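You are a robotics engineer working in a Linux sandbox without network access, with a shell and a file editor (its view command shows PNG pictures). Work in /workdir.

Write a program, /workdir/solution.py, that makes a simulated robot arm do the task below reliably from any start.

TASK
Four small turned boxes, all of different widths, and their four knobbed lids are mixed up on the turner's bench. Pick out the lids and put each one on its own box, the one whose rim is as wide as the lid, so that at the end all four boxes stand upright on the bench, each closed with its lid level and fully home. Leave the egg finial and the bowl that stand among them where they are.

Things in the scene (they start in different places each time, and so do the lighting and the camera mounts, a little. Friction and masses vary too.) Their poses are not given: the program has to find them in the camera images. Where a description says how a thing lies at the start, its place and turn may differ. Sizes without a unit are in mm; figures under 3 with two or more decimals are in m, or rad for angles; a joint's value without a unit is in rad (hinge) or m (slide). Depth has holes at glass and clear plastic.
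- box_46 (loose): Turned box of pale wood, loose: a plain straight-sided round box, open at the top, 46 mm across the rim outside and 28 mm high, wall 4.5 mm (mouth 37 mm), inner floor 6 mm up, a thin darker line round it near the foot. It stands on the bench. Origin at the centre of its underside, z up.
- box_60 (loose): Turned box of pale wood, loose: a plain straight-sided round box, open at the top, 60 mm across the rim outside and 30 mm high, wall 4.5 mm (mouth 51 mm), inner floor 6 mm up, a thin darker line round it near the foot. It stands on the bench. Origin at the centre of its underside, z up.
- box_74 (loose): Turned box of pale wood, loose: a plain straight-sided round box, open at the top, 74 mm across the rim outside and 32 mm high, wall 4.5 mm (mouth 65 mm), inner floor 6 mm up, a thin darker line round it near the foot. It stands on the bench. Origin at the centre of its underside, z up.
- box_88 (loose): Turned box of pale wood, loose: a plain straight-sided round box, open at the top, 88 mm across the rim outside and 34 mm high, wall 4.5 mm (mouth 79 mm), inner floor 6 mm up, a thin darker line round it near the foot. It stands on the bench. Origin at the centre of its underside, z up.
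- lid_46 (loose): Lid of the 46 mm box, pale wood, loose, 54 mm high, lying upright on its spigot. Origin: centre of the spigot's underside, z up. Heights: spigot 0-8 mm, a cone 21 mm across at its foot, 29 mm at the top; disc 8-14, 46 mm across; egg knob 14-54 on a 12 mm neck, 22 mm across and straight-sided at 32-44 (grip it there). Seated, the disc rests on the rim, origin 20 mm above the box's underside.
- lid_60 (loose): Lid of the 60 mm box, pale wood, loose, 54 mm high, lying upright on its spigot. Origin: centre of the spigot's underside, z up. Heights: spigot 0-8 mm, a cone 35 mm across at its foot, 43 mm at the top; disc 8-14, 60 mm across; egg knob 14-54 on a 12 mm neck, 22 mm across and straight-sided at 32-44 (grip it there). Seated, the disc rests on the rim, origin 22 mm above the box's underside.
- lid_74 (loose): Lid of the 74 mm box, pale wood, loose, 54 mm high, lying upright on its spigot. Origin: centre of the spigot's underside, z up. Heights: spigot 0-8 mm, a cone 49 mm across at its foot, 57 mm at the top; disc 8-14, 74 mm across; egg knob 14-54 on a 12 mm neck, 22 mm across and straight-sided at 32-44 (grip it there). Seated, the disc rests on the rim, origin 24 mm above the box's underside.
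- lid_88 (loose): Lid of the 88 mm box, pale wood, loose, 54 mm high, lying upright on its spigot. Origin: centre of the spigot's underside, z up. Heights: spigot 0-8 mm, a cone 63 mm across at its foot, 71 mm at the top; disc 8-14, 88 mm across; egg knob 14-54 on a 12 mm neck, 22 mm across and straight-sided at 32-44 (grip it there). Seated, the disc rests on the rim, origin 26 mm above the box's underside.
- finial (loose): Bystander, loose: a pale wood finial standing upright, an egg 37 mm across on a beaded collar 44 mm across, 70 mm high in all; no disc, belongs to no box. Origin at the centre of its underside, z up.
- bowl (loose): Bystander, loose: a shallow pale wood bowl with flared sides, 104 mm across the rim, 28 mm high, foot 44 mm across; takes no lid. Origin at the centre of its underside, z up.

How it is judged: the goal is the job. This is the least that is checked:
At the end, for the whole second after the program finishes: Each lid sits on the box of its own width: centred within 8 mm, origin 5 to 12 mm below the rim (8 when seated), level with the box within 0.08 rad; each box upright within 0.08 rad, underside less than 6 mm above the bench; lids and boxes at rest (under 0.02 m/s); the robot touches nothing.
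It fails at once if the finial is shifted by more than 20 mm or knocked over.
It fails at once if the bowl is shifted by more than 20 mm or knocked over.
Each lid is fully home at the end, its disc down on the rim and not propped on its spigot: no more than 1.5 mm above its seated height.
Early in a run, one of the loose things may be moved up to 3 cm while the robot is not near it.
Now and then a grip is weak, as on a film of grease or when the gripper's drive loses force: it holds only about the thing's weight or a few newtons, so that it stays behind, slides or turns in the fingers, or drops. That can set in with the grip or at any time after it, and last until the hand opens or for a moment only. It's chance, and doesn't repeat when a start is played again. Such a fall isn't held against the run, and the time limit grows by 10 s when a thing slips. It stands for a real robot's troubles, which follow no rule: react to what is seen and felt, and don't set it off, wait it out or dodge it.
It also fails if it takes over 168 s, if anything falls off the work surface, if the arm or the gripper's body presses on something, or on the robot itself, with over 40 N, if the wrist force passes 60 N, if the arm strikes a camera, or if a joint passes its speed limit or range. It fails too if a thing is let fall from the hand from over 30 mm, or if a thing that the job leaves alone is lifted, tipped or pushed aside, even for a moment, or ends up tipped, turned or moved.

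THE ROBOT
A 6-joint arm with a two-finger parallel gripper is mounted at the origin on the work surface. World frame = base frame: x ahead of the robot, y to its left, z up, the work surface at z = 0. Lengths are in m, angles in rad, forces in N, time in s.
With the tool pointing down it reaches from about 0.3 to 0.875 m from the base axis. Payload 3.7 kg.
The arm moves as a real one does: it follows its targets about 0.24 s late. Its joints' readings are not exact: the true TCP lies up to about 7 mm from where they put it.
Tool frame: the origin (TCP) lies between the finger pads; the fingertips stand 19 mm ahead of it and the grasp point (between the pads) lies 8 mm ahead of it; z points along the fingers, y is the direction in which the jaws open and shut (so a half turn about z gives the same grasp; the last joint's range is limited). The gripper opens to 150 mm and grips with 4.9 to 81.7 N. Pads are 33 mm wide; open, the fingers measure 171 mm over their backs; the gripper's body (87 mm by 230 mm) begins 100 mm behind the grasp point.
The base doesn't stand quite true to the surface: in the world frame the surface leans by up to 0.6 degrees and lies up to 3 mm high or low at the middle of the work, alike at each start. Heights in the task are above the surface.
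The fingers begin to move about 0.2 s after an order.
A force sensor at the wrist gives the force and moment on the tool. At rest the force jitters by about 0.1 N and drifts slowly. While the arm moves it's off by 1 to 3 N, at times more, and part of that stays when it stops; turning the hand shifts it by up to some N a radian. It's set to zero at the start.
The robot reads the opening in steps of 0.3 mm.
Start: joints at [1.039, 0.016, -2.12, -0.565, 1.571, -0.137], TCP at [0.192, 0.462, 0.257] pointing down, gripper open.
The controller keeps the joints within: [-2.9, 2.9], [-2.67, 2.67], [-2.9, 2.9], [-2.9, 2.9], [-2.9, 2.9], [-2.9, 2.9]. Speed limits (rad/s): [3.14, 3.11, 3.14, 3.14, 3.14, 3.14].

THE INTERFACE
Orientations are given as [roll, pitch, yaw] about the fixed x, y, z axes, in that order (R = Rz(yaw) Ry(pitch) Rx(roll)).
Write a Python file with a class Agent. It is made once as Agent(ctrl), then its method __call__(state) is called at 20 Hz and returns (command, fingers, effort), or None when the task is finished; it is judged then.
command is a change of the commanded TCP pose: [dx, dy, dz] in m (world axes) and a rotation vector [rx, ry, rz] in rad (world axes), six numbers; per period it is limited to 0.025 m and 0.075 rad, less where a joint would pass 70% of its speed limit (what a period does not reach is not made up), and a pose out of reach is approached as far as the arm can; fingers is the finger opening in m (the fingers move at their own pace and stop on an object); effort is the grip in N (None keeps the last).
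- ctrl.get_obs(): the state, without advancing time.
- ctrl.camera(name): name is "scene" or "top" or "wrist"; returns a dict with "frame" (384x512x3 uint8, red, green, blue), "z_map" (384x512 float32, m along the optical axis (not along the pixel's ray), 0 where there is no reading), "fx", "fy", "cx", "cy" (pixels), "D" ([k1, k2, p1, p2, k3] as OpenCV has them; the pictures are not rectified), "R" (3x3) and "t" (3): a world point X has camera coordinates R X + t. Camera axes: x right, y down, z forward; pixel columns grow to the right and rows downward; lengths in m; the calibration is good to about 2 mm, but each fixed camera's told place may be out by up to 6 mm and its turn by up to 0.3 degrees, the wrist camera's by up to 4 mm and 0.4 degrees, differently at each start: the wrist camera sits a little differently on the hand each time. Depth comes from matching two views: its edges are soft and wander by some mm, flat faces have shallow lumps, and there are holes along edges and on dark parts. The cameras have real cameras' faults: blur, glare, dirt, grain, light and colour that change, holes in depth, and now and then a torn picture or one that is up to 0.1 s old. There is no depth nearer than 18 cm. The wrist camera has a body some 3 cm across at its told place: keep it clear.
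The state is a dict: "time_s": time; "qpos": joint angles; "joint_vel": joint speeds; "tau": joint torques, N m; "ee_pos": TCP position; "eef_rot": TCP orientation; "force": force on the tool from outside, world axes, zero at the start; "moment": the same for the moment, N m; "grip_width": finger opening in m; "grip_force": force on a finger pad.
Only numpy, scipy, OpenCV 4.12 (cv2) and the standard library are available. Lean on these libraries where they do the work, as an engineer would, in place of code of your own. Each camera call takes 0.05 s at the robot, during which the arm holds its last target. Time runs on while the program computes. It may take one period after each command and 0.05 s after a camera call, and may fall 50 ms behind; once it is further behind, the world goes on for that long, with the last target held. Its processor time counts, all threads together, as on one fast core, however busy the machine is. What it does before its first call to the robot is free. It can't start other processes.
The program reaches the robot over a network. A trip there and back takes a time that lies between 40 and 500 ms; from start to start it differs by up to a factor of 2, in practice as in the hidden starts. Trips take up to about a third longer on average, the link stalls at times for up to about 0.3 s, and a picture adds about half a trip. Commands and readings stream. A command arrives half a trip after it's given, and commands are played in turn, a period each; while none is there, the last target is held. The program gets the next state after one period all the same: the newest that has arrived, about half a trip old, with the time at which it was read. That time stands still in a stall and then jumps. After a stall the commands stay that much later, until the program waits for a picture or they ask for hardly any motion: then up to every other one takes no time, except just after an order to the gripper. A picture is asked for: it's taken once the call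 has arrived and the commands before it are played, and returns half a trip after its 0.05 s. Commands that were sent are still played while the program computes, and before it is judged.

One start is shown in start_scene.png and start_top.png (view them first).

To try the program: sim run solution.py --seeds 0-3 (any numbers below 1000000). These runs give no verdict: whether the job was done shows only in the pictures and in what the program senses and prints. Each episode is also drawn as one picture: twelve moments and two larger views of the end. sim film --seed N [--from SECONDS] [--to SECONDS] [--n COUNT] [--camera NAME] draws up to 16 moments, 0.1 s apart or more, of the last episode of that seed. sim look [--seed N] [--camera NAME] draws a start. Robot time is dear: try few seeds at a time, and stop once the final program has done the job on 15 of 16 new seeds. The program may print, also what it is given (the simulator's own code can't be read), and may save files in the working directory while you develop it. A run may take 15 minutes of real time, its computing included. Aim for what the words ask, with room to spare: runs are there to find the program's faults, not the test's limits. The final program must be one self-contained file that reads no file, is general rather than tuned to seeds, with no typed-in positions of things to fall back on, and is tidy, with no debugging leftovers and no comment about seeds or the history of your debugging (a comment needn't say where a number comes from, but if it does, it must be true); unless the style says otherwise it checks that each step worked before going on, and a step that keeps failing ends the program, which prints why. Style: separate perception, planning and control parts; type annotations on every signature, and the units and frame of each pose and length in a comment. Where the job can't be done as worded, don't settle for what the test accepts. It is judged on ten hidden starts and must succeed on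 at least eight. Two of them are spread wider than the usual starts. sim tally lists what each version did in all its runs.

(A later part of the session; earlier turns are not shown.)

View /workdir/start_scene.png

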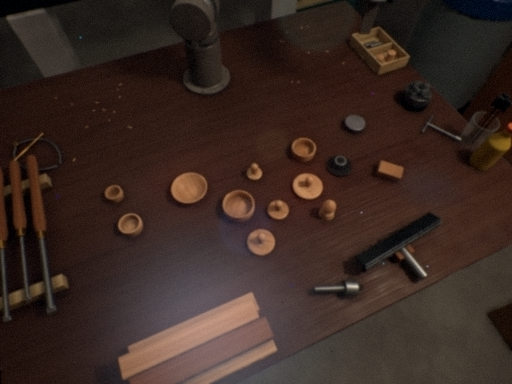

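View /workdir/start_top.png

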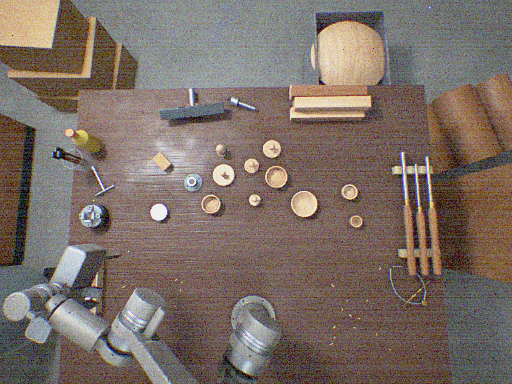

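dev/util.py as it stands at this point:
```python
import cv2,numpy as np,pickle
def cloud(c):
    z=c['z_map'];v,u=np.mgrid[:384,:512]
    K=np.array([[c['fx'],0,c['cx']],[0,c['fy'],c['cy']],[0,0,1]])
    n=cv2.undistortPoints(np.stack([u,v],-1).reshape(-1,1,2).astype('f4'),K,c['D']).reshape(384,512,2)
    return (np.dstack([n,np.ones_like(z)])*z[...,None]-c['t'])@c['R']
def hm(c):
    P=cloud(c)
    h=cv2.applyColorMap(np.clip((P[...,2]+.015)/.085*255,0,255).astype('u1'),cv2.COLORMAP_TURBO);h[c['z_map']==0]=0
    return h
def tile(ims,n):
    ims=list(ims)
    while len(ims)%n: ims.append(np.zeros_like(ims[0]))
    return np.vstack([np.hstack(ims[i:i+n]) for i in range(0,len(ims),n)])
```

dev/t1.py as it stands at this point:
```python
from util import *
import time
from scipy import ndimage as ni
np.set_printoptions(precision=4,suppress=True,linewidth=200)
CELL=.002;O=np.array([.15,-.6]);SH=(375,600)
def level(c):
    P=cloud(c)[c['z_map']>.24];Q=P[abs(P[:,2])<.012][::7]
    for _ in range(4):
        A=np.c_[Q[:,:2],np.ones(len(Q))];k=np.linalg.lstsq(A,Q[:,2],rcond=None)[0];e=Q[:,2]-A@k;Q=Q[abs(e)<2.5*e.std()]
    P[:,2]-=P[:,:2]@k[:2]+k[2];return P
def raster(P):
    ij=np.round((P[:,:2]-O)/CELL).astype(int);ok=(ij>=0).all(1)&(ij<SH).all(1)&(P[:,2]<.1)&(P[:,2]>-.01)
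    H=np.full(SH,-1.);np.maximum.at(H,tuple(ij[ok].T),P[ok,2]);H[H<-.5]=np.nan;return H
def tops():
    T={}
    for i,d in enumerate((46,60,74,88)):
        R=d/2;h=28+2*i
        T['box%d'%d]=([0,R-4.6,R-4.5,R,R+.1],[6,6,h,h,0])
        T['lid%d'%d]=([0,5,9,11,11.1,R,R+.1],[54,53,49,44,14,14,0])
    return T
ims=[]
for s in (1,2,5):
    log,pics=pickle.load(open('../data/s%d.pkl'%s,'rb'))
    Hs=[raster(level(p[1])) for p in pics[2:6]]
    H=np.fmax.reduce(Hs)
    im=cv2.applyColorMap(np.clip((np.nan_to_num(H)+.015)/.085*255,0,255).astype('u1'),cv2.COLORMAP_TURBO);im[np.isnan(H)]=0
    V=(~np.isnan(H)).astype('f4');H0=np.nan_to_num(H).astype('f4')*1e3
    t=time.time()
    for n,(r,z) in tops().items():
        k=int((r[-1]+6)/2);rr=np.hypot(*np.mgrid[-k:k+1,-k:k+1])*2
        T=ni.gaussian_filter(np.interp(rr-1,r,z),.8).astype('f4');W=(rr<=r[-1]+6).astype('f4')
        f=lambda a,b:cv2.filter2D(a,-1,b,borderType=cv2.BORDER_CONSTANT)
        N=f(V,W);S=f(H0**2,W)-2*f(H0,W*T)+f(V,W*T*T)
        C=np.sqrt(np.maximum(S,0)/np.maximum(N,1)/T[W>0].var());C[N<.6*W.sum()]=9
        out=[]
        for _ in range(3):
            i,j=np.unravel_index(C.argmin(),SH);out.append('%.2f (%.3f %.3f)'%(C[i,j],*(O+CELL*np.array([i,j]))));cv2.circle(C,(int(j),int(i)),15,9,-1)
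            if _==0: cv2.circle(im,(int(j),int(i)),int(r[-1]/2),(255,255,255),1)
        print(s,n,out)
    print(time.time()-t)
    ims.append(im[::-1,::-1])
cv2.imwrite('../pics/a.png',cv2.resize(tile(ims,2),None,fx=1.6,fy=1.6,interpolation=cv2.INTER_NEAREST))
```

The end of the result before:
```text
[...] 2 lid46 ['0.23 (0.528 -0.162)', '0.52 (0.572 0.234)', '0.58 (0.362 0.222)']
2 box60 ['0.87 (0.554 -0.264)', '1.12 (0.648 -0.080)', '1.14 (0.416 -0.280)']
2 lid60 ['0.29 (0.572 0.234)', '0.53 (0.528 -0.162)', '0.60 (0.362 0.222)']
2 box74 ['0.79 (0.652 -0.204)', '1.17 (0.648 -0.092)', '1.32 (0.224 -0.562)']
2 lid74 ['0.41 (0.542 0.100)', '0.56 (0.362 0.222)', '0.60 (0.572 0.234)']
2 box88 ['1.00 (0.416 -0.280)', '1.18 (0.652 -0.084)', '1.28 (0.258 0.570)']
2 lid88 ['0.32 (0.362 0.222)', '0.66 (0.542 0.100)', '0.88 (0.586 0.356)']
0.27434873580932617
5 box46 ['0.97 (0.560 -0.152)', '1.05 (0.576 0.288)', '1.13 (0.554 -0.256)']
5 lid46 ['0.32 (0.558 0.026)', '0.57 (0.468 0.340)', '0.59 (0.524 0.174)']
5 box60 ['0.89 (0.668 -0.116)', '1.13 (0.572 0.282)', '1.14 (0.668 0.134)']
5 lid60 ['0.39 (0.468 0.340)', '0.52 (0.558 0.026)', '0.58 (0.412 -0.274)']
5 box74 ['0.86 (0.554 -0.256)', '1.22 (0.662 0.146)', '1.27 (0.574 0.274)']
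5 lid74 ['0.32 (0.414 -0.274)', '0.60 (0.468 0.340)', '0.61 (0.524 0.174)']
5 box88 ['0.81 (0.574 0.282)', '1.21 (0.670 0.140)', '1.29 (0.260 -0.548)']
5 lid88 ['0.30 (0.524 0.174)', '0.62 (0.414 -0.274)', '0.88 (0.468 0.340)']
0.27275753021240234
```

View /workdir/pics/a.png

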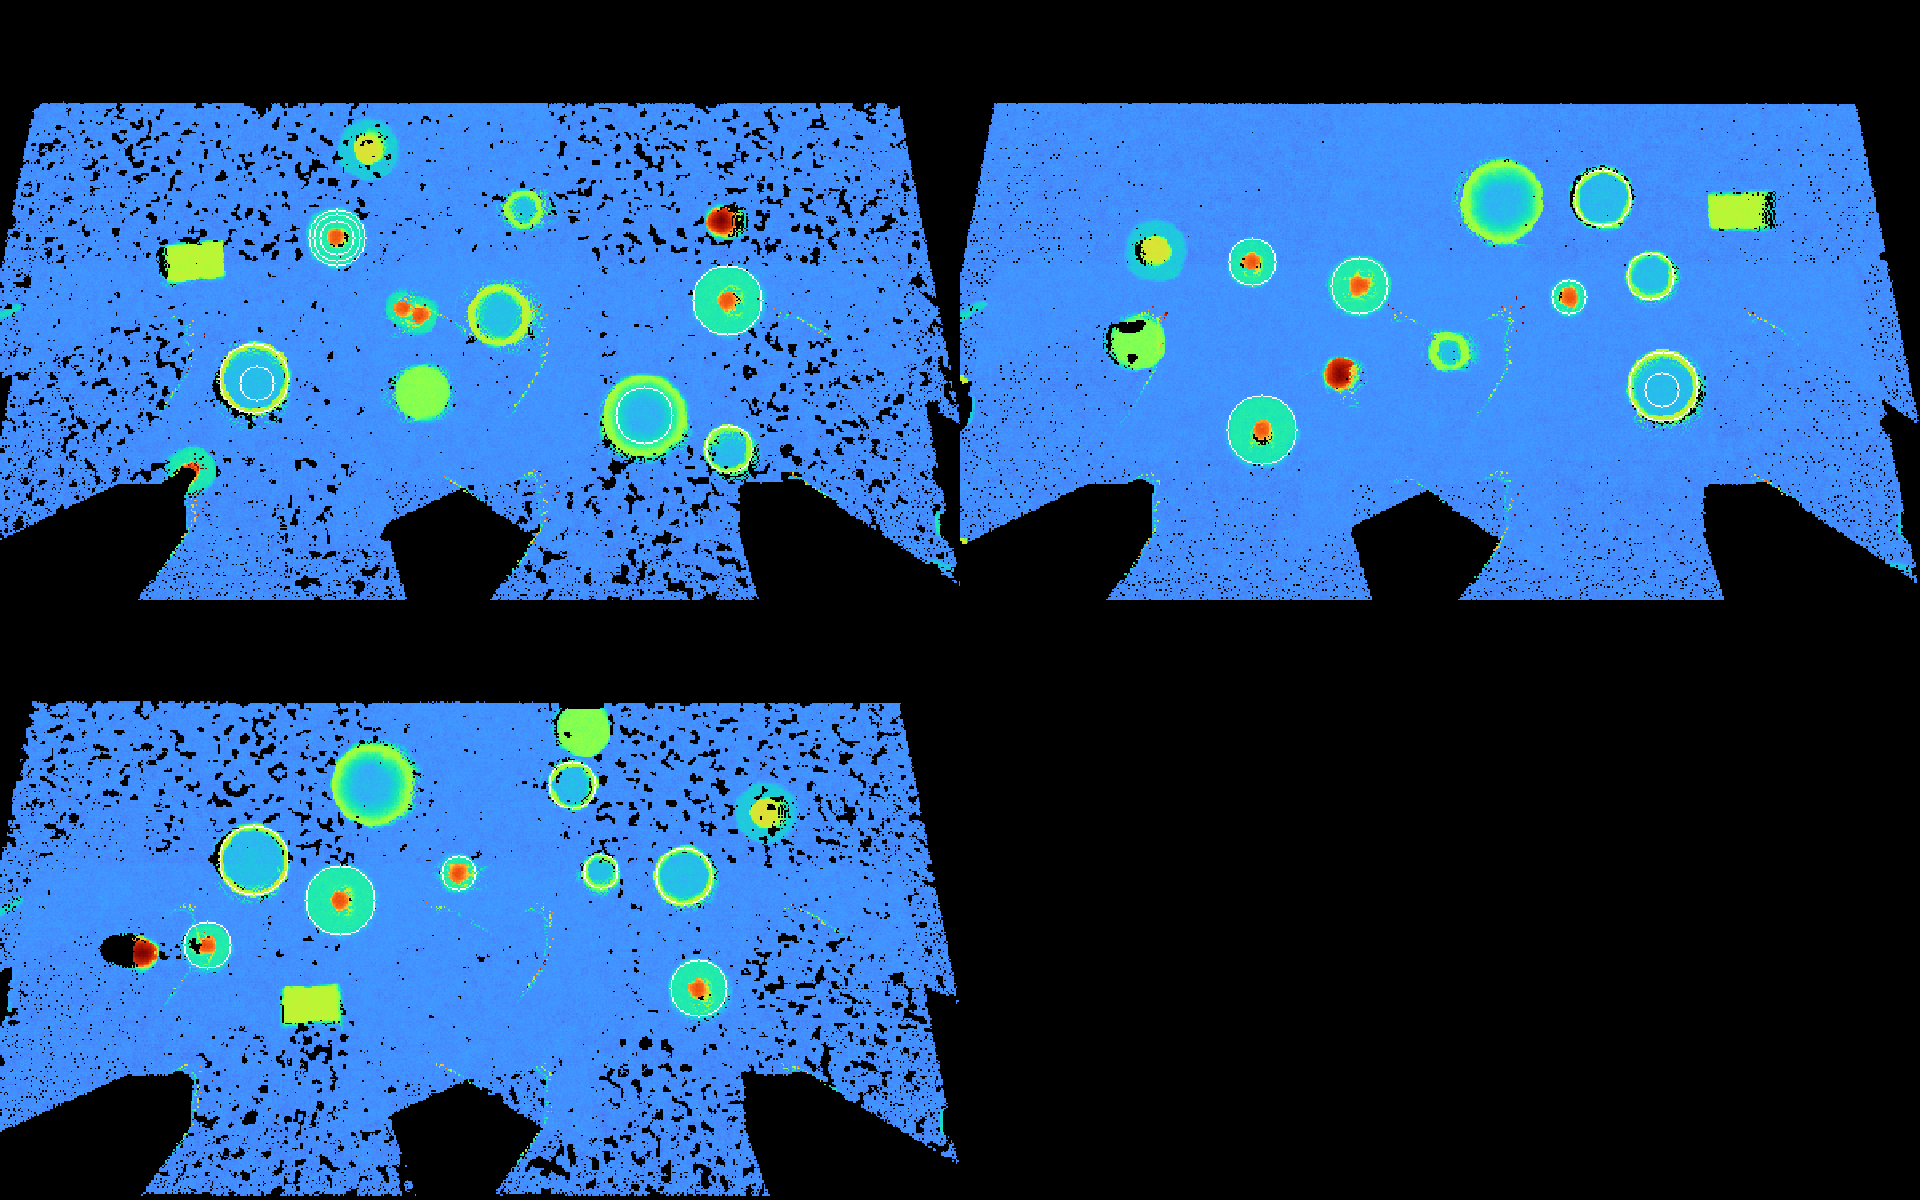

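```bash
cd /workdir/dev; cat > t2.py <<'E'
from util import *
exec(open('t1.py').read().split('ims=[]')[0])
np.set_printoptions(precision=1,suppress=True,linewidth=250)
ims=[]
for s,i,xy in [(2,7,(.652,-.204)),(2,4,(.652,-.204)),(2,4,(.554,-.264)),(2,2,(.362,.222)),(2,11,(.572,.234)),(5,11,(.524,.174)),(1,11,(.602,.178)),(1,8,(.638,-.054)),(2,7,(.648,-.084)),(2,10,(.432,.124))]:
    log,pics=pickle.load(open('../data/s%d.pkl'%s,'rb'))
    P=level(pics[i][1]);c=np.array(xy)
    for _ in range(3):
        r=np.hypot(*(P[:,:2]-c).T);m=(r<.056)&(P[:,2]>.01)&(P[:,2]<.08)
        H=raster(P[m]);ij=np.argwhere(~np.isnan(H))*CELL+O
        c=np.array(cv2.minEnclosingCircle((ij*1e3).astype('f4'))[0])/1e3 if 0 else c
    im=np.full((400,500,3),255,'u1')
    for k in range(0,70,5): cv2.line(im,(k*8,0),(k*8,400),(220,220,220) if k%10 else (150,150,150));cv2.line(im,(0,380-k*5),(500,380-k*5),(220,220,220) if k%10 else (150,150,150))
    for a,b in zip(r[r<.062],P[r<.062,2]): cv2.circle(im,(int(a*8e3),int(380-b*5e3)),1,(200,0,0),-1)
    ims.append(im)
cv2.imwrite('../pics/a.png',tile(ims,4))
E
python3 t2.py
```

View /workdir/pics/a.png

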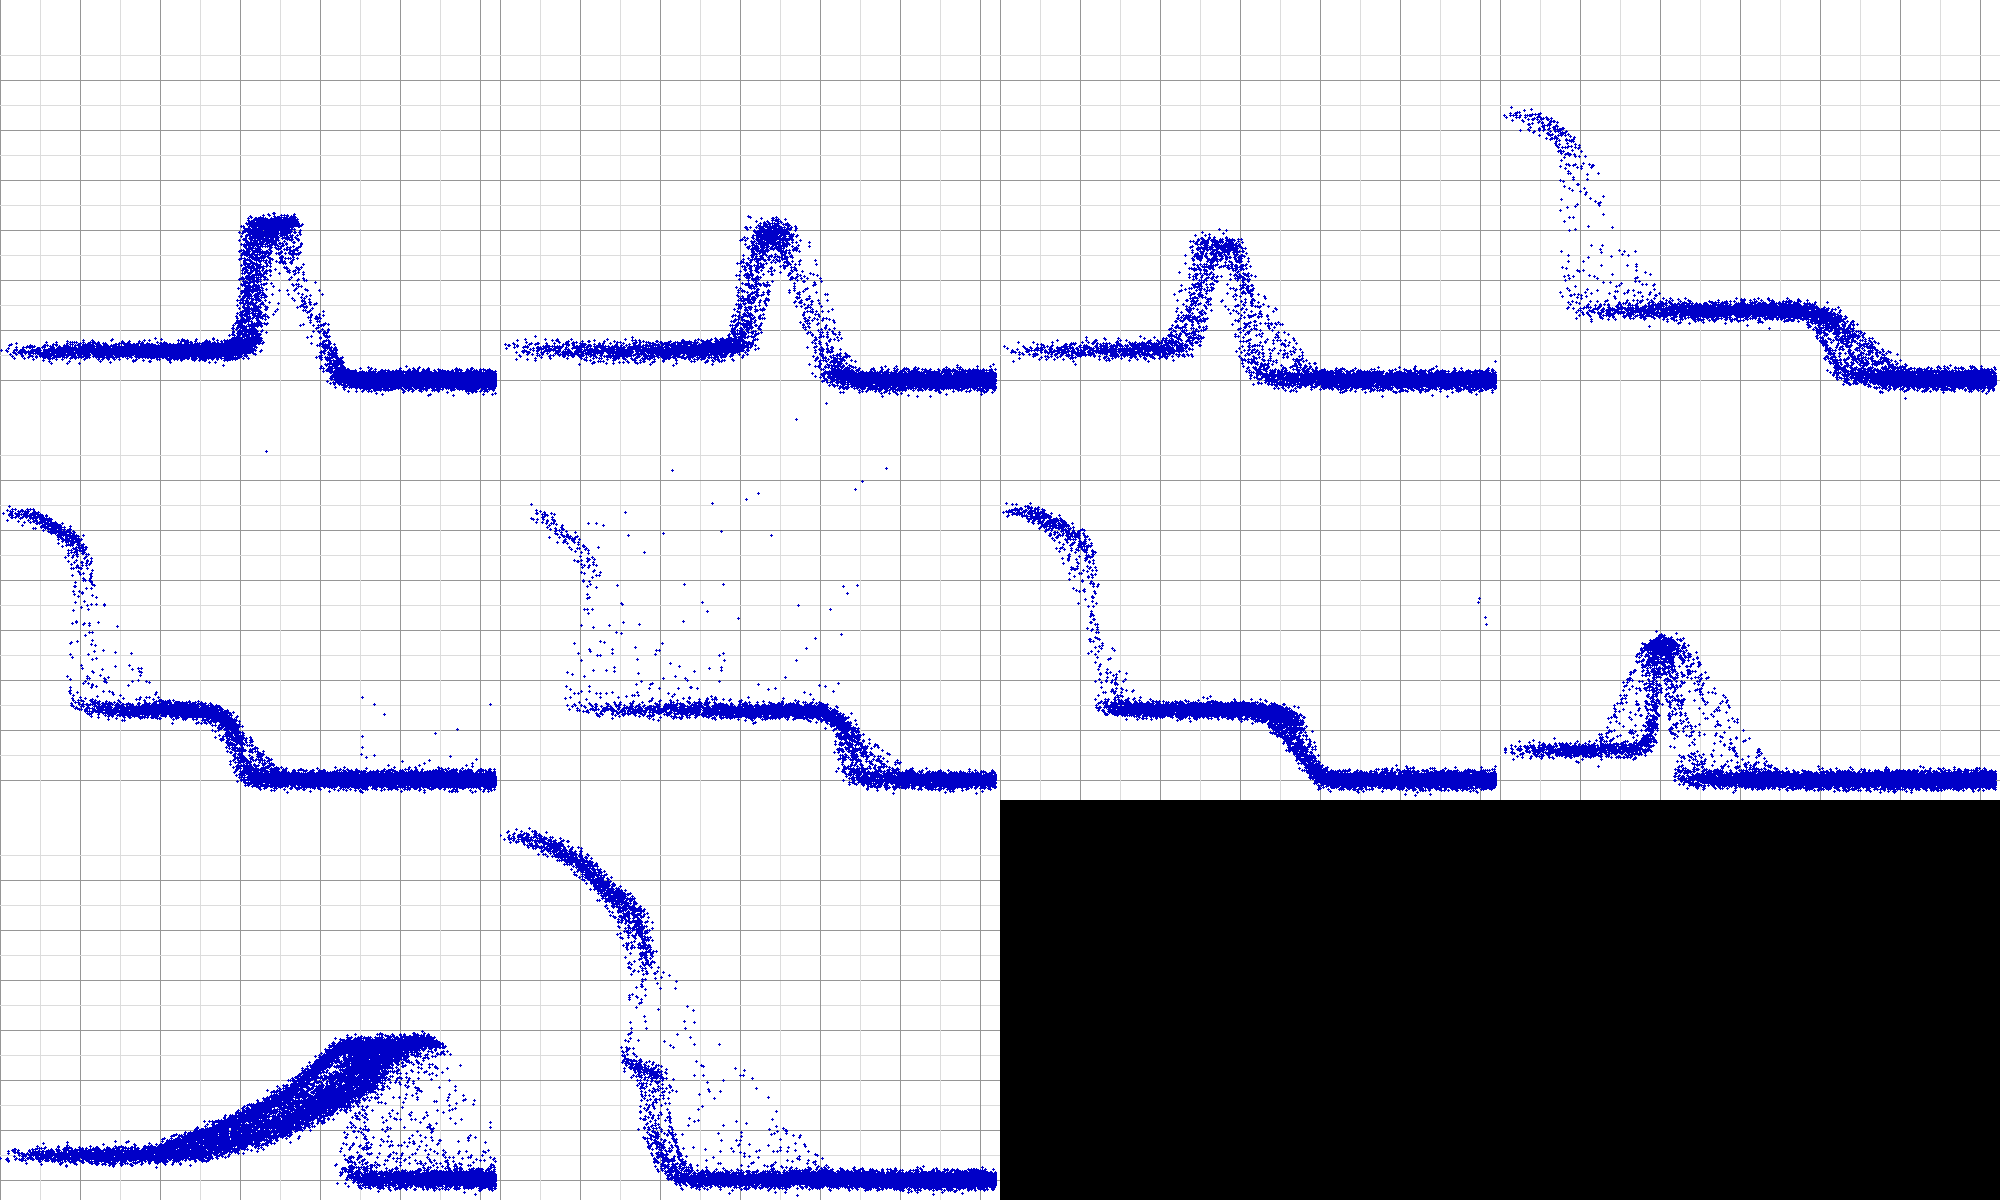

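```bash
cd /workdir; cat > solution.py <<'E'
"""Put each of four knobbed lids on the turned box of its own width."""
from __future__ import annotations

from dataclasses import dataclass
from typing import Any, Callable, Generator, Optional

import cv2
import numpy as np
from scipy import ndimage, optimize
from scipy.spatial.transform import Rotation

Array = np.ndarray
State = dict[str, Any]
Order = tuple[Array, float, float]
Steps = Generator[Order, None, Any]

UP = np.array([0.0, 0.0, 1.0])
SPIGOT = 0.008
DISC_TOP = 0.014
GRIP_HEIGHT = 0.038
KNOB_WIDTH = 0.022
GRASP_AHEAD = 0.008
CELL = 0.002
GRID_ORIGIN = np.array([0.1, -0.64])
GRID_SHAPE = (420, 640)


class Shape:
    STEP = 0.00025
    SPAN = 0.09

    def __init__(self, name: str, profile_mm, edge_mm) -> None:
        self.name = name
        self.radius, self.edge_height = edge_mm[0] / 1e3, edge_mm[1] / 1e3
        half = np.array(profile_mm) / 1e3
        self.profile = half
        outline = np.vstack([half, half[::-1] * [-1, 1]])
        size = round(2 * self.SPAN / self.STEP) + 1
        solid = np.zeros((size, size), np.uint8)
        cv2.fillPoly(solid, [np.round((outline[:, ::-1] + self.SPAN) / self.STEP).astype(np.int32)], 1)
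        self.field = self.STEP * (cv2.distanceTransform(1 - solid, cv2.DIST_L2, 0) - cv2.distanceTransform(solid, cv2.DIST_L2, 0) + 0.5)
        self.field = ndimage.gaussian_filter(self.field, 1.0)
        ticks = np.arange(size) * self.STEP - self.SPAN
        top = np.maximum((solid * ticks).max(axis=1), 0.0)
        top = ndimage.gaussian_filter1d(top, 0.0018 / self.STEP)
        reach = self.radius + 0.006
        n = int(reach / CELL)
        r = CELL * np.hypot(*np.mgrid[-n:n + 1, -n:n + 1])
        self.window = (r <= reach).astype(np.float32)
        self.template = np.interp(r, ticks, top).astype(np.float32)

    def distance(self, points: Array, pose: Pose) -> Array:
        rel = points - pose.origin
        z = rel @ pose.axis
        r = np.sqrt(np.maximum((rel * rel).sum(axis=1) - z * z, 0.0))
        return ndimage.map_coordinates(self.field, (np.array([r, z]) + self.SPAN) / self.STEP, order=1, mode="nearest")


def box_shape(width, height):
    r = width / 2
    return Shape(f"box_{width}", [(0, 0), (r, 0), (r, height), (r - 4.5, height), (r - 4.5, 6), (0, 6)], (r, height))


def lid_shape(width):
    r = width / 2
    return Shape(f"lid_{width}", [(0, 0), (r - 12.5, 0), (r - 8.5, 8), (r, 8), (r, 14), (6, 14), (6, 21), (9.5, 27), (11, 32), (11, 44), (9, 49), (5, 52.7), (0, 54)], (r, 14))


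PAIRS = [(lid_shape(w), box_shape(w, h)) for w, h in ((88, 34), (74, 32), (60, 30), (46, 28))]


@dataclass
class Pose:
    origin: Array
    axis: Array

    def at(self, height: float) -> Array:
        return self.origin + height * self.axis

    @property
    def tilt(self) -> float:
        return float(np.arccos(np.clip(self.axis[2], -1, 1)))


def across(axis):
    u = np.cross(axis, np.eye(3)[np.argmin(np.abs(axis))])
    u /= np.linalg.norm(u)
    return np.array([u, np.cross(axis, u)])


class View:
    rays = None

    def __init__(self, shot, state) -> None:
        self.tcp = np.array(state["ee_pos"])
        self.tool = Rotation.from_euler("xyz", state["eef_rot"])
        self.K = np.array([[shot["fx"], 0, shot["cx"]], [0, shot["fy"], shot["cy"]], [0, 0, 1]])
        self.D, self.R, self.t = (np.asarray(shot[k], float) for k in "DRt")
        self.eye = -self.R.T @ self.t
        self.depth = depth = shot["z_map"]
        if View.rays is None:
            v, u = np.indices(depth.shape, np.float32)
            xy = cv2.undistortPoints(np.dstack([u, v]).reshape(-1, 1, 2), self.K, self.D).reshape(*depth.shape, 2)
            View.rays = np.dstack([xy, np.ones_like(depth)])
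        self.points = (View.rays * depth[..., None] - self.t) @ self.R
        self.brightness = cv2.GaussianBlur(shot["frame"][..., :2].sum(axis=2, dtype=np.float32), (0, 0), 0.7)
        valid = depth > 0
        ahead = (self.points - self.tcp) @ self.tool.apply(UP)
        fingers = valid & (ahead < 0.024)
        self.finger_points = self.tool.inv().apply(self.points[fingers] - self.tcp)
        self.valid = valid & ~ndimage.binary_dilation(fingers, iterations=3)
        kernel = np.ones((3, 3), np.uint8)
        spread = cv2.dilate(depth, kernel) - cv2.erode(np.where(valid, depth, np.inf), kernel)
        self.smooth = self.valid & (spread < 0.006)
        pts = self.points[::3, ::3][self.valid[::3, ::3]]
        A = np.c_[pts[:, :2], np.ones(len(pts))]
        near = pts[np.abs(pts[:, 2]) < 0.02, 2]
        self.plane = np.array([0, 0, np.median(near)])
        for band in (0.005, 0.003, 0.002):
            m = np.abs(pts[:, 2] - A @ self.plane) < band
            self.plane = np.linalg.lstsq(A[m], pts[m, 2], rcond=None)[0]
        self.height = self.points[..., 2] - self.bench(self.points)
        self.valid &= ~ndimage.binary_dilation(valid & (self.height > 0.09), iterations=3) | False
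        ij = np.round((self.points[self.valid][:, :2] - GRID_ORIGIN) / CELL).astype(int)
        h = self.height[self.valid]
        m = (ij >= 0).all(1) & (ij < GRID_SHAPE).all(1) & (h > -0.01)
        flat = np.ravel_multi_index(ij[m].T, GRID_SHAPE)
        n = np.bincount(flat, minlength=np.prod(GRID_SHAPE))
        self.seen = (n > 0).reshape(GRID_SHAPE)
        self.grid = (np.bincount(flat, h[m], n.size) / np.maximum(n, 1)).reshape(GRID_SHAPE).astype(np.float32)

    def bench(self, p):
        return p[..., :2] @ self.plane[:2] + self.plane[2]

    def project(self, p):
        c = p.reshape(-1, 3) @ self.R.T + self.t
        return cv2.projectPoints(c, np.zeros(3), np.zeros(3), self.K, self.D)[0].reshape(*p.shape[:-1], 2)


def find_standing(view, shape, near=None, reach=0.05):
    cells = np.argwhere(view.seen)
    lo, hi = cells.min(0), cells.max(0) + 1
    if near is not None:
        c = (near[:2] - GRID_ORIGIN) / CELL
        k = (reach + shape.radius) / CELL + 4
        lo, hi = np.maximum(c - k, 0).astype(int), (c + k).astype(int)
    crop = np.s_[lo[0]:hi[0], lo[1]:hi[1]]
    H, V = view.grid[crop], view.seen[crop].astype(np.float32)
    W, T = shape.window, shape.template
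    f = lambda a, b: cv2.filter2D(a, -1, b, borderType=cv2.BORDER_CONSTANT)
    n = f(V, W)
    s = f(H * H, W) - 2 * f(H, W * T) + f(V, W * T * T)
    misfit = np.sqrt(np.maximum(s, 0) / np.maximum(n, 1) / T[W > 0].var())
    misfit[n < 0.7 * W.sum()] = np.inf
    ij = np.unravel_index(misfit.argmin(), misfit.shape)
    xy = GRID_ORIGIN + CELL * (lo + ij)
    return Pose(np.r_[xy, view.bench(xy)], UP), float(misfit[ij])


def outline(view, shape, pose):
    a = np.linspace(0, 2 * np.pi, 90, endpoint=False)
    spokes = np.c_[np.cos(a), np.sin(a)] @ across(pose.axis)
    r = shape.radius + np.linspace(-0.004, 0.004, 33)
    pts = pose.at(shape.edge_height) + r[None, :, None] * spokes[:, None]
    px = view.project(pts)
    prof = ndimage.map_coordinates(view.brightness, [px[..., 1], px[..., 0]], order=1, mode="nearest")
    fall = -ndimage.gaussian_filter1d(prof, 2, axis=1, order=1, mode="nearest")
    k = fall.argmax(1)
    s = fall.max(1)
    ok = (k > 1) & (k < len(r) - 2) & (s > 0.4 * np.percentile(s, 75))
    return pts[np.arange(len(a)), k][ok]


def refine(view, shape, pose, tilts=True, colour=True, depth=True):
    near = view.points[view.smooth]
    near = near[np.linalg.norm(near - pose.at(0.02), axis=1) < shape.radius + 0.025]
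    near = near[near[:, 2] - view.bench(near) > 0.004]
    for band in (0.005, 0.003):
        pts = near[np.abs(shape.distance(near, pose)) < band]
        pts = pts[::max(1, len(pts) // 600)]
        rays = outline(view, shape, pose) - view.eye
        basis, start = across(pose.axis), pose

        def moved(x):
            axis = start.axis + (x[3:] @ basis * 30 if tilts else 0)
            return Pose(start.origin + x[:3], axis / np.linalg.norm(axis))

        def residual(x):
            p = moved(x)
            c = p.at(shape.edge_height) - view.eye
            hit = rays * ((c @ p.axis) / (rays @ p.axis))[:, None]
            return np.r_[shape.distance(pts, p), 2 * colour * (np.linalg.norm(hit - c, axis=1) - shape.radius), 0.1 * x] * 1e3

        pose = moved(optimize.least_squares(lambda x: residual(x / 1e3 - 0.001), np.ones(5), loss="soft_l1", f_scale=0.8, diff_step=0.02, max_nfev=12, xtol=1e-3, ftol=1e-4).x / 1e3 - 0.001)
    return pose
E
cat > dev/t3.py <<'E'
import sys;sys.path.insert(0,'..')
from util import *
from solution import *
import time
np.set_printoptions(precision=1,suppress=True,linewidth=250)
for s in (1,2,5):
    log,pics=pickle.load(open('../data/s%d.pkl'%s,'rb'))
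    t=time.time();views=[View(p[1],p[2]) for p in pics[2:]];print('view',(time.time()-t)/len(views))
    for v in views[:4]:
        f=v.finger_points;f=f[(abs(f[:,0])<.013)&(f[:,2]<.014)]
        print('pads',[ (np.median(f[f[:,1]*k>0,1])*1e3).round(1) for k in (1,-1)],end=' ')
    print()
    for sh in sum(PAIRS,()):
        t=time.time();r=[find_standing(v,sh) for v in views];t=(time.time()-t)/len(views)
        best=min(r,key=lambda a:a[1])[0]
        print(s,sh.name,best.origin*1e3,' '.join('%.2f%s'%(m,'*' if np.linalg.norm(p.origin-best.origin)<.008 else ' ') for p,m in r),'t %.3f'%t)
        for i,(v,(p,m)) in enumerate(zip(views,r)):
            if np.linalg.norm(p.origin-best.origin)<.008 and m<.6 and s==2:
                t=time.time();a=refine(v,sh,p,sh.name[0]=='l');t=time.time()-t;b=refine(v,sh,p,sh.name[0]=='l',False)
                print('      ',i,a.origin*1e3,(b.origin-a.origin)*1e3,'h %.1f tilt %.3f %.3f t %.2f'%((a.origin[2]-v.bench(a.origin))*1e3,a.tilt,b.tilt,t))
E
cd dev; OMP_NUM_THREADS=1 python3 t3.py
```

```text
view 0.03729389111200968
pads [np.float64(71.8), np.float64(-78.9)] pads [np.float64(71.8), np.float64(-78.8)] pads [np.float64(71.7), np.float64(-78.8)] pads [np.float64(71.8), np.float64(-78.8)] 
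1 lid_88 [ 522.  -312.    -0.3] 0.90  0.61  0.25* 0.25* 0.26* 0.33* 0.60  1.09  1.04  0.61  0.61  0.60  t 0.015
1 box_88 [426.  282.   -0.8] 0.48* 0.72* 0.99  1.16  1.06  1.28  1.37  1.00  0.55* 1.36  0.61* 0.59* t 0.014
1 lid_74 [602.  178.   -1.6] 0.56  0.21* 0.55  0.58  0.60  0.60  0.26* 0.85  0.75  0.20* 0.34* 0.31* t 0.013
1 box_74 [504.  -24.    1.1] 0.85* 0.84* 1.04  0.70* 0.66* 0.90* 1.37  0.68* 1.19  0.85* 1.21  1.21  t 0.013
1 lid_60 [310.  362.    0.2] 0.23* 0.52  0.59  0.59  0.61  0.64  0.59  0.56  0.44* 0.54  0.56  0.56  t 0.013
1 box_60 [ 338.  -312.     0.7] 1.10  1.13  1.10  0.69* 0.97* 1.20  1.39  1.08  1.10  1.16  1.10  1.10  t 0.013
1 lid_46 [506.  76.   0.] 0.28  0.55  0.38* 0.35* 0.60  0.63  0.59  0.22* 0.29* 0.38* 0.63  0.62  t 0.011
1 box_46 [638.  -56.   -1.2] 1.08  0.94* 0.66* 1.15  1.04  0.65* 0.59* 1.07  1.08  1.06  1.07  1.08  t 0.011
view 0.0355411171913147
pads [np.float64(74.4), np.float64(-74.8)] pads [np.float64(74.6), np.float64(-74.8)] pads [np.float64(74.4), np.float64(-74.9)] pads [np.float64(74.3), np.float64(-74.9)] 
2 lid_88 [360.  222.    1.7] 0.22* 0.36* 0.68  1.12  1.10  1.13  0.61  0.38* 0.66  0.66  0.27* 0.28* t 0.014
       0 [360.5 221.7   1.5] [-0.2 -2.4  0.1] h -0.3 tilt 0.006 0.010 t 0.02
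       1 [363.3 221.9   1.5] [-1.6  0.1  0.1] h -0.3 tilt 0.010 0.016 t 0.02
       7 [361.6 219.6   1. ] [-1.7  1.8  0.3] h -0.4 tilt 0.011 0.007 t 0.02
       10 [364.8 220.8   0.3] [-2.3 -1.4  0.2] h -0.4 tilt 0.010 0.009 t 0.02
       11 [364.9 220.8   0.3] [-2.  -1.8  0.2] h -0.4 tilt 0.010 0.004 t 0.02
2 box_88 [ 416. -280.    3.] 1.38  0.97  0.68* 0.51* 0.67* 1.14  1.20  1.31  1.35  1.32  1.37  1.36  t 0.014
       3 [ 415.9 -277.7    2.9] [-0.5 -1.8  0. ] h -0.1 tilt 0.000 0.000 t 0.01
2 lid_74 [542.  102.    0.9] 0.27* 0.23* 0.38* 0.86  0.85  0.98  0.26* 0.20* 0.27* 0.29* 0.58  0.58  t 0.013
       0 [540.4 102.4   0.7] [ 1.1 -1.5  0.1] h -0.3 tilt 0.013 0.007 t 0.02
       1 [542.9 102.4   0.9] [-1.6 -2.   0.1] h -0.2 tilt 0.009 0.012 t 0.01
       2 [543.3  97.6   1.3] [-1.3  1.6  0.2] h -0.4 tilt 0.005 0.009 t 0.02
       6 [543.2  99.4   0.3] [-0.7  0.1  0.1] h -0.3 tilt 0.007 0.007 t 0.01
       7 [541.2  99.8   0.6] [0.5 0.6 0.1] h -0.3 tilt 0.012 0.004 t 0.01
       8 [540.6 102.2   0.1] [-0.  -1.7  0.1] h -0.3 tilt 0.009 0.008 t 0.02
       9 [543.1 102.2   0.1] [-2.  -1.3  0.1] h -0.2 tilt 0.004 0.011 t 0.01
2 box_74 [ 652.  -204.     1.7] 1.38  0.94  0.57* 1.19  1.17  0.59* 0.64* 1.32  1.36  1.38  1.39  1.39  t 0.013
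       2 [ 650.7 -203.3    1.6] [ 2.3 -2.2  0. ] h -0.0 tilt 0.000 0.000 t 0.02
       5 [ 650.5 -203.2    0.6] [-0.8 -1.1  0.1] h -0.2 tilt 0.000 0.000 t 0.02
2 lid_60 [574. 232.  -0.] 0.55  0.24* 0.58  0.57  0.57  0.86  0.36* 0.55  0.56  0.21* 0.18* 0.18* t 0.013
       1 [572.  234.9   0.2] [-1.5 -0.5  0.1] h -0.3 tilt 0.017 0.023 t 0.02
       6 [572.6 232.5  -0.4] [-1.1  1.7  0.3] h -0.6 tilt 0.016 0.006 t 0.02
       9 [572.2 234.3  -0.5] [-1.5 -0.4  0.1] h -0.3 tilt 0.005 0.013 t 0.01
       10 [573.5 233.8  -0.3] [ 0.7 -0.5  0.1] h -0.2 tilt 0.005 0.003 t 0.02
       11 [573.4 233.8  -0.3] [ 0.1 -0.7  0.1] h -0.3 tilt 0.005 0.002 t 0.02
2 box_60 [ 554. -264.    2.] 1.38  1.04  0.57* 0.87* 0.61* 0.65* 1.05  1.37  1.37  1.41  1.39  1.39  t 0.013
       2 [ 555.6 -262.8    1.9] [-1.5  0.6  0. ] h -0.0 tilt 0.000 0.000 t 0.01
2 lid_46 [ 528.  -162.     2.7] 0.55  0.50  0.19* 0.19* 0.19* 0.78  0.43* 0.36* 0.61  0.52  0.51  0.51  t 0.011
       2 [ 529.1 -162.7    1.3] [-2.3  0.6  0.5] h -0.6 tilt 0.007 0.036 t 0.01
       3 [ 527.1 -162.     1.9] [1.4 0.4 0.3] h -0.8 tilt 0.017 0.041 t 0.01
       4 [ 526.8 -162.3    1.2] [ 0.3 -0.1  0. ] h -0.5 tilt 0.015 0.009 t 0.01
       6 [ 528.7 -160.1    0.2] [-0.  -1.1  0.2] h -0.8 tilt 0.013 0.006 t 0.02
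       7 [ 526.3 -159.3    0.6] [-0.1 -1.6  0.3] h -0.7 tilt 0.026 0.012 t 0.02
2 box_46 [460.  -12.    1.4] 0.79* 1.06  1.09  0.75* 0.76* 1.09  1.06  0.58* 0.74* 0.92* 1.33  1.31  t 0.011
       7 [459.9 -11.3   1.1] [ 1.2 -0.6  0. ] h -0.3 tilt 0.000 0.000 t 0.02
view 0.024211684862772625
pads [np.float64(75.5), np.float64(-75.3)] pads [np.float64(75.5), np.float64(-75.4)] pads [np.float64(75.4), np.float64(-75.3)] pads [np.float64(75.4), np.float64(-75.0)] 
5 lid_88 [524.  174.   -3.8] 0.26* 0.26* 0.62  0.60  0.59  0.93  0.33* 0.28* 0.22* 1.09  0.92  0.92  t 0.011
5 box_88 [574.  282.   -4.5] 1.38  0.60* 1.28  1.36  1.28  1.37  1.12  1.32  1.32  0.64* 0.74* 0.76* t 0.012
5 lid_74 [ 414.  -274.    -2.2] 0.59  0.57  0.32* 0.25* 0.25* 0.75  0.62  0.60  0.55  0.85  0.59  0.58  t 0.011
5 box_74 [ 554.  -256.    -3.2] 1.30  1.18  0.50* 1.11* 0.63* 0.67* 1.14  1.32  1.31  1.22  1.04  1.02  t 0.011
5 lid_60 [462.  344.   -3.2] 0.24* 0.54  0.55  0.55  0.54  0.58  0.51  0.55  0.23* 0.58  0.22* 0.20* t 0.011
5 box_60 [ 668.  -116.    -3.1] 1.34  1.11  0.66* 1.04  1.14  0.63* 0.81* 1.29  1.13  1.11  1.07  1.07  t 0.011
5 lid_46 [556.   26.   -3.3] 0.50  0.36* 0.31* 0.58  0.59  0.32* 0.24* 0.28* 0.44* 0.41* 0.54  0.54  t 0.011
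5 box_46 [ 560.  -152.    -2.2] 1.25  1.07  0.70* 1.04  0.58* 0.71* 0.79* 0.83* 1.03  1.08  1.05  1.06  t 0.011
```

```bash
cd /workdir/dev; cat > t4.py <<'E'
import sys;sys.path.insert(0,'..')
from util import *
from solution import *
import copy
data={}
for s in (1,2,5):
    log,pics=pickle.load(open('../data/s%d.pkl'%s,'rb'))
    data[s]=[View(p[1],p[2]) for p in pics[2:]]
for sg,mode,tb in [(0,'mean',0),(1.2,'mean',1.2),(1.2,'mean',1.6),(1.8,'mean',2.0),(1.2,'max',1.2)]:
  print(sg,mode,tb)
  for s,views in data.items():
    vs=[]
    for v in views:
        v=copy.copy(v)
        if mode=='max':
            ij=np.round((v.points[v.valid][:,:2]-GRID_ORIGIN)/CELL).astype(int);h=v.height[v.valid];m=(ij>=0).all(1)&(ij<GRID_SHAPE).all(1)
            g=np.zeros(GRID_SHAPE,'f4');np.maximum.at(g,tuple(ij[m].T),h[m]);v.grid=g
        if sg:
            w=ndimage.gaussian_filter(v.seen.astype('f4'),sg);v.grid=ndimage.gaussian_filter(v.grid,sg)/np.maximum(w,1e-3);v.seen=w>.4;v.grid*=v.seen
        vs.append(v)
    o=[]
    for sh in sum(PAIRS,()):
        sh=copy.copy(sh)
        if tb: sh.template=ndimage.gaussian_filter(sh.template,tb,mode='constant')
        r=[find_standing(v,sh) for v in vs]
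        best=min(r,key=lambda a:a[1])[0]
        g=[m for p,m in r if np.linalg.norm(p.origin-best.origin)<.035];b=[m for p,m in r if np.linalg.norm(p.origin-best.origin)>.035]
        o.append('%s %.2f/%.2f|%.2f'%(sh.name,min(g),np.median(g),min(b)))
    print('  ',*o)
E
OMP_NUM_THREADS=1 python3 t4.py
```

```text
0 mean 0
   lid_88 0.25/0.25|0.60 box_88 0.48/0.59|0.99 lid_74 0.20/0.26|0.55 box_74 0.66/0.84|1.04 lid_60 0.23/0.34|0.52 box_60 0.69/0.83|1.08 lid_46 0.22/0.32|0.55 box_46 0.59/0.65|1.04
   lid_88 0.22/0.28|0.61 box_88 0.51/0.67|0.97 lid_74 0.20/0.27|0.58 box_74 0.57/0.59|0.94 lid_60 0.18/0.21|0.55 box_60 0.57/0.63|1.04 lid_46 0.19/0.19|0.50 box_46 0.58/0.75|1.06
   lid_88 0.22/0.26|0.59 box_88 0.60/0.69|1.12 lid_74 0.25/0.25|0.55 box_74 0.50/0.65|1.02 lid_60 0.20/0.23|0.51 box_60 0.63/0.66|1.04 lid_46 0.24/0.32|0.50 box_46 0.58/0.71|1.03
1.2 mean 1.2
   lid_88 0.17/0.19|0.52 box_88 0.66/0.83|1.05 lid_74 0.14/0.16|0.50 box_74 0.88/0.92|1.15 lid_60 0.18/0.25|0.46 box_60 0.86/0.97|1.13 lid_46 0.16/0.20|0.53 box_46 0.71/0.84|1.10
   lid_88 0.17/0.20|0.55 box_88 0.65/0.76|0.94 lid_74 0.12/0.17|0.53 box_74 0.68/0.76|1.00 lid_60 0.14/0.18|0.47 box_60 0.56/0.73|1.13 lid_46 0.14/0.17|0.44 box_46 0.60/0.89|1.12
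   lid_88 0.20/0.21|0.53 box_88 0.86/0.90|1.07 lid_74 0.19/0.21|0.51 box_74 0.67/0.82|1.06 lid_60 0.13/0.15|0.46 box_60 0.89/0.89|1.12 lid_46 0.18/0.20|0.44 box_46 0.65/0.84|1.12
1.2 mean 1.6
   lid_88 0.18/0.20|0.53 box_88 0.92/1.13|1.13 lid_74 0.16/0.17|0.51 box_74 1.13/1.18|1.19 lid_60 0.18/0.24|0.47 box_60 1.12/1.12|1.20 lid_46 0.18/0.20|0.55 box_46 0.96/1.06|1.17
   lid_88 0.18/0.19|0.55 box_88 0.88/0.99|1.01 lid_74 0.14/0.17|0.53 box_74 0.92/1.01|1.06 lid_60 0.16/0.20|0.48 box_60 0.74/0.96|1.19 lid_46 0.17/0.21|0.46 box_46 0.87/1.11|1.18
   lid_88 0.21/0.22|0.54 box_88 1.12/1.19|1.17 lid_74 0.20/0.20|0.51 box_74 0.89/1.02|1.15 lid_60 0.14/0.18|0.47 box_60 1.12/1.29|1.24 lid_46 0.17/0.21|0.45 box_46 0.95/1.09|1.17
1.8 mean 2.0
   lid_88 0.17/0.19|0.50 box_88 0.98/1.22|1.19 lid_74 0.13/0.14|0.48 box_74 1.17/1.23|1.29 lid_60 0.21/0.25|0.44 box_60 1.26/1.30|1.29 lid_46 0.15/0.18|0.55 box_46 0.98/1.12|1.20
   lid_88 0.15/0.17|0.52 box_88 0.93/1.06|1.05 lid_74 0.13/0.16|0.50 box_74 0.89/1.04|1.13 lid_60 0.13/0.18|0.45 box_60 0.69/0.99|1.27 lid_46 0.17/0.20|0.42 box_46 0.81/1.19|1.24
   lid_88 0.18/0.20|0.50 box_88 1.23/1.29|1.26 lid_74 0.18/0.18|0.48 box_74 0.90/1.05|1.23 lid_60 0.13/0.16|0.43 box_60 1.16/1.41|1.29 lid_46 0.15/0.19|0.42 box_46 0.96/1.15|1.14
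1.2 max 1.2
   lid_88 0.23/0.26|0.49 box_88 0.81/1.13|1.15 lid_74 0.19/0.22|0.49 box_74 1.14/1.30|1.20 lid_60 0.16/0.19|0.48 box_60 1.07/1.07|1.16 lid_46 0.22/0.23|0.57 box_46 1.00/1.00|1.09
   lid_88 0.17/0.21|0.52 box_88 0.83/0.99|1.01 lid_74 0.20/0.24|0.50 box_74 0.84/1.00|1.13 lid_60 0.22/0.23|0.48 box_60 0.72/0.95|1.11 lid_46 0.16/0.21|0.49 box_46 0.85/1.23|1.11
   lid_88 0.23/0.27|0.51 box_88 0.99/1.08|1.22 lid_74 0.23/0.24|0.48 box_74 0.85/0.99|1.27 lid_60 0.19/0.24|0.43 box_60 1.07/1.15|1.19 lid_46 0.15/0.26|0.48 box_46 0.95/1.05|1.05
```

```bash
cd /workdir/dev; python3 - <<'E'
s=open('t4.py').read()
s=s.replace("for sg,mode,tb in [(0,'mean',0),(1.2,'mean',1.2),(1.2,'mean',1.6),(1.8,'mean',2.0),(1.2,'max',1.2)]:","for sg,mode,tb,fat in [(0,'mean',0,1),(0,'mean',0,1.5),(1.,'mean',1.,1),(1.,'mean',1.,1.5),(1,'mean',1,2),(1,'max',1,2)]:").replace("print(sg,mode,tb)","print(sg,mode,tb,fat)")
s=s.replace("        if tb:","""        if sh.name[0]=='b':
            r=sh.radius*1e3;h=sh.edge_height*1e3;t=Shape('x',[(0,0),(r+fat,0),(r+fat,h),(r-4.5-fat,h),(r-4.5-fat,6),(0,6)],(r,h));sh.template=t.template
        if tb:""")
open('t4.py','w').write(s)
E
OMP_NUM_THREADS=1 python3 t4.py
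```

```text
0 mean 0 1
   lid_88 0.25/0.25|0.60 box_88 0.30/0.38|0.81 lid_74 0.20/0.26|0.55 box_74 0.41/0.56|0.94 lid_60 0.23/0.34|0.52 box_60 0.44/0.60|1.00 lid_46 0.22/0.32|0.55 box_46 0.39/0.46|1.04
   lid_88 0.22/0.28|0.61 box_88 0.33/0.38|0.89 lid_74 0.20/0.27|0.58 box_74 0.38/0.40|0.87 lid_60 0.18/0.21|0.55 box_60 0.41/0.43|0.96 lid_46 0.19/0.19|0.50 box_46 0.38/0.58|1.07
   lid_88 0.22/0.26|0.59 box_88 0.43/0.45|0.90 lid_74 0.25/0.25|0.55 box_74 0.38/0.45|0.94 lid_60 0.20/0.23|0.51 box_60 0.37/0.46|0.94 lid_46 0.24/0.32|0.50 box_46 0.37/0.49|0.95
0 mean 0 1.5
   lid_88 0.25/0.25|0.60 box_88 0.28/0.40|0.77 lid_74 0.20/0.26|0.55 box_74 0.39/0.51|0.93 lid_60 0.23/0.34|0.52 box_60 0.42/0.58|0.97 lid_46 0.22/0.32|0.55 box_46 0.43/0.46|1.06
   lid_88 0.22/0.28|0.61 box_88 0.35/0.36|0.84 lid_74 0.20/0.27|0.58 box_74 0.39/0.41|0.87 lid_60 0.18/0.21|0.55 box_60 0.41/0.43|0.96 lid_46 0.19/0.19|0.50 box_46 0.41/0.57|1.08
   lid_88 0.22/0.26|0.59 box_88 0.40/0.43|0.83 lid_74 0.25/0.25|0.55 box_74 0.35/0.47|0.93 lid_60 0.20/0.23|0.51 box_60 0.39/0.45|0.93 lid_46 0.24/0.32|0.50 box_46 0.39/0.47|0.94
1.0 mean 1.0 1
   lid_88 0.18/0.20|0.53 box_88 0.31/0.37|0.78 lid_74 0.15/0.17|0.51 box_74 0.40/0.43|0.96 lid_60 0.18/0.25|0.47 box_60 0.41/0.49|1.06 lid_46 0.17/0.21|0.54 box_46 0.33/0.40|1.07
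   lid_88 0.17/0.21|0.56 box_88 0.30/0.37|0.81 lid_74 0.13/0.19|0.54 box_74 0.35/0.37|0.88 lid_60 0.15/0.19|0.49 box_60 0.34/0.43|1.03 lid_46 0.14/0.17|0.45 box_46 0.33/0.52|1.09
   lid_88 0.20/0.22|0.55 box_88 0.46/0.51|0.91 lid_74 0.19/0.21|0.52 box_74 0.33/0.41|0.93 lid_60 0.14/0.15|0.47 box_60 0.37/0.46|0.95 lid_46 0.19/0.21|0.45 box_46 0.38/0.46|0.97
1.0 mean 1.0 1.5
   lid_88 0.18/0.20|0.53 box_88 0.25/0.36|0.73 lid_74 0.15/0.17|0.51 box_74 0.33/0.37|0.95 lid_60 0.18/0.25|0.47 box_60 0.38/0.41|1.02 lid_46 0.17/0.21|0.54 box_46 0.34/0.39|1.09
   lid_88 0.17/0.21|0.56 box_88 0.33/0.33|0.80 lid_74 0.13/0.19|0.54 box_74 0.36/0.37|0.88 lid_60 0.15/0.19|0.49 box_60 0.38/0.41|1.03 lid_46 0.14/0.17|0.45 box_46 0.37/0.47|1.08
   lid_88 0.20/0.22|0.55 box_88 0.38/0.44|0.82 lid_74 0.19/0.21|0.52 box_74 0.34/0.35|0.93 lid_60 0.14/0.15|0.47 box_60 0.34/0.41|0.93 lid_46 0.19/0.21|0.45 box_46 0.38/0.43|0.95
1 mean 1 2
   lid_88 0.18/0.20|0.53 box_88 0.28/0.34|0.67 lid_74 0.15/0.17|0.51 box_74 0.31/0.39|0.95 lid_60 0.18/0.25|0.47 box_60 0.39/0.40|1.01 lid_46 0.17/0.21|0.54 box_46 0.43/0.44|1.11
   lid_88 0.17/0.21|0.56 box_88 0.36/0.36|0.76 lid_74 0.13/0.19|0.54 box_74 0.43/0.43|0.89 lid_60 0.15/0.19|0.49 box_60 0.44/0.46|1.04 lid_46 0.14/0.17|0.45 box_46 0.42/0.50|1.11
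   lid_88 0.20/0.22|0.55 box_88 0.35/0.43|0.77 lid_74 0.19/0.21|0.52 box_74 0.35/0.39|0.94 lid_60 0.14/0.15|0.47 box_60 0.37/0.38|0.95 lid_46 0.19/0.21|0.45 box_46 0.41/0.43|0.96
1 max 1 2
   lid_88 0.24/0.27|0.50 box_88 0.28/0.29|0.68 lid_74 0.20/0.22|0.50 box_74 0.31/0.39|0.95 lid_60 0.17/0.20|0.49 box_60 0.38/0.43|1.05 lid_46 0.23/0.24|0.57 box_46 0.31/0.42|1.14
   lid_88 0.16/0.22|0.53 box_88 0.31/0.31|0.61 lid_74 0.20/0.26|0.52 box_74 0.32/0.35|0.88 lid_60 0.23/0.23|0.49 box_60 0.37/0.39|1.04 lid_46 0.16/0.20|0.50 box_46 0.38/0.50|1.11
   lid_88 0.24/0.28|0.52 box_88 0.35/0.36|0.78 lid_74 0.24/0.24|0.49 box_74 0.34/0.37|0.94 lid_60 0.20/0.24|0.44 box_60 0.33/0.41|0.94 lid_46 0.16/0.27|0.49 box_46 0.36/0.41|0.95
```

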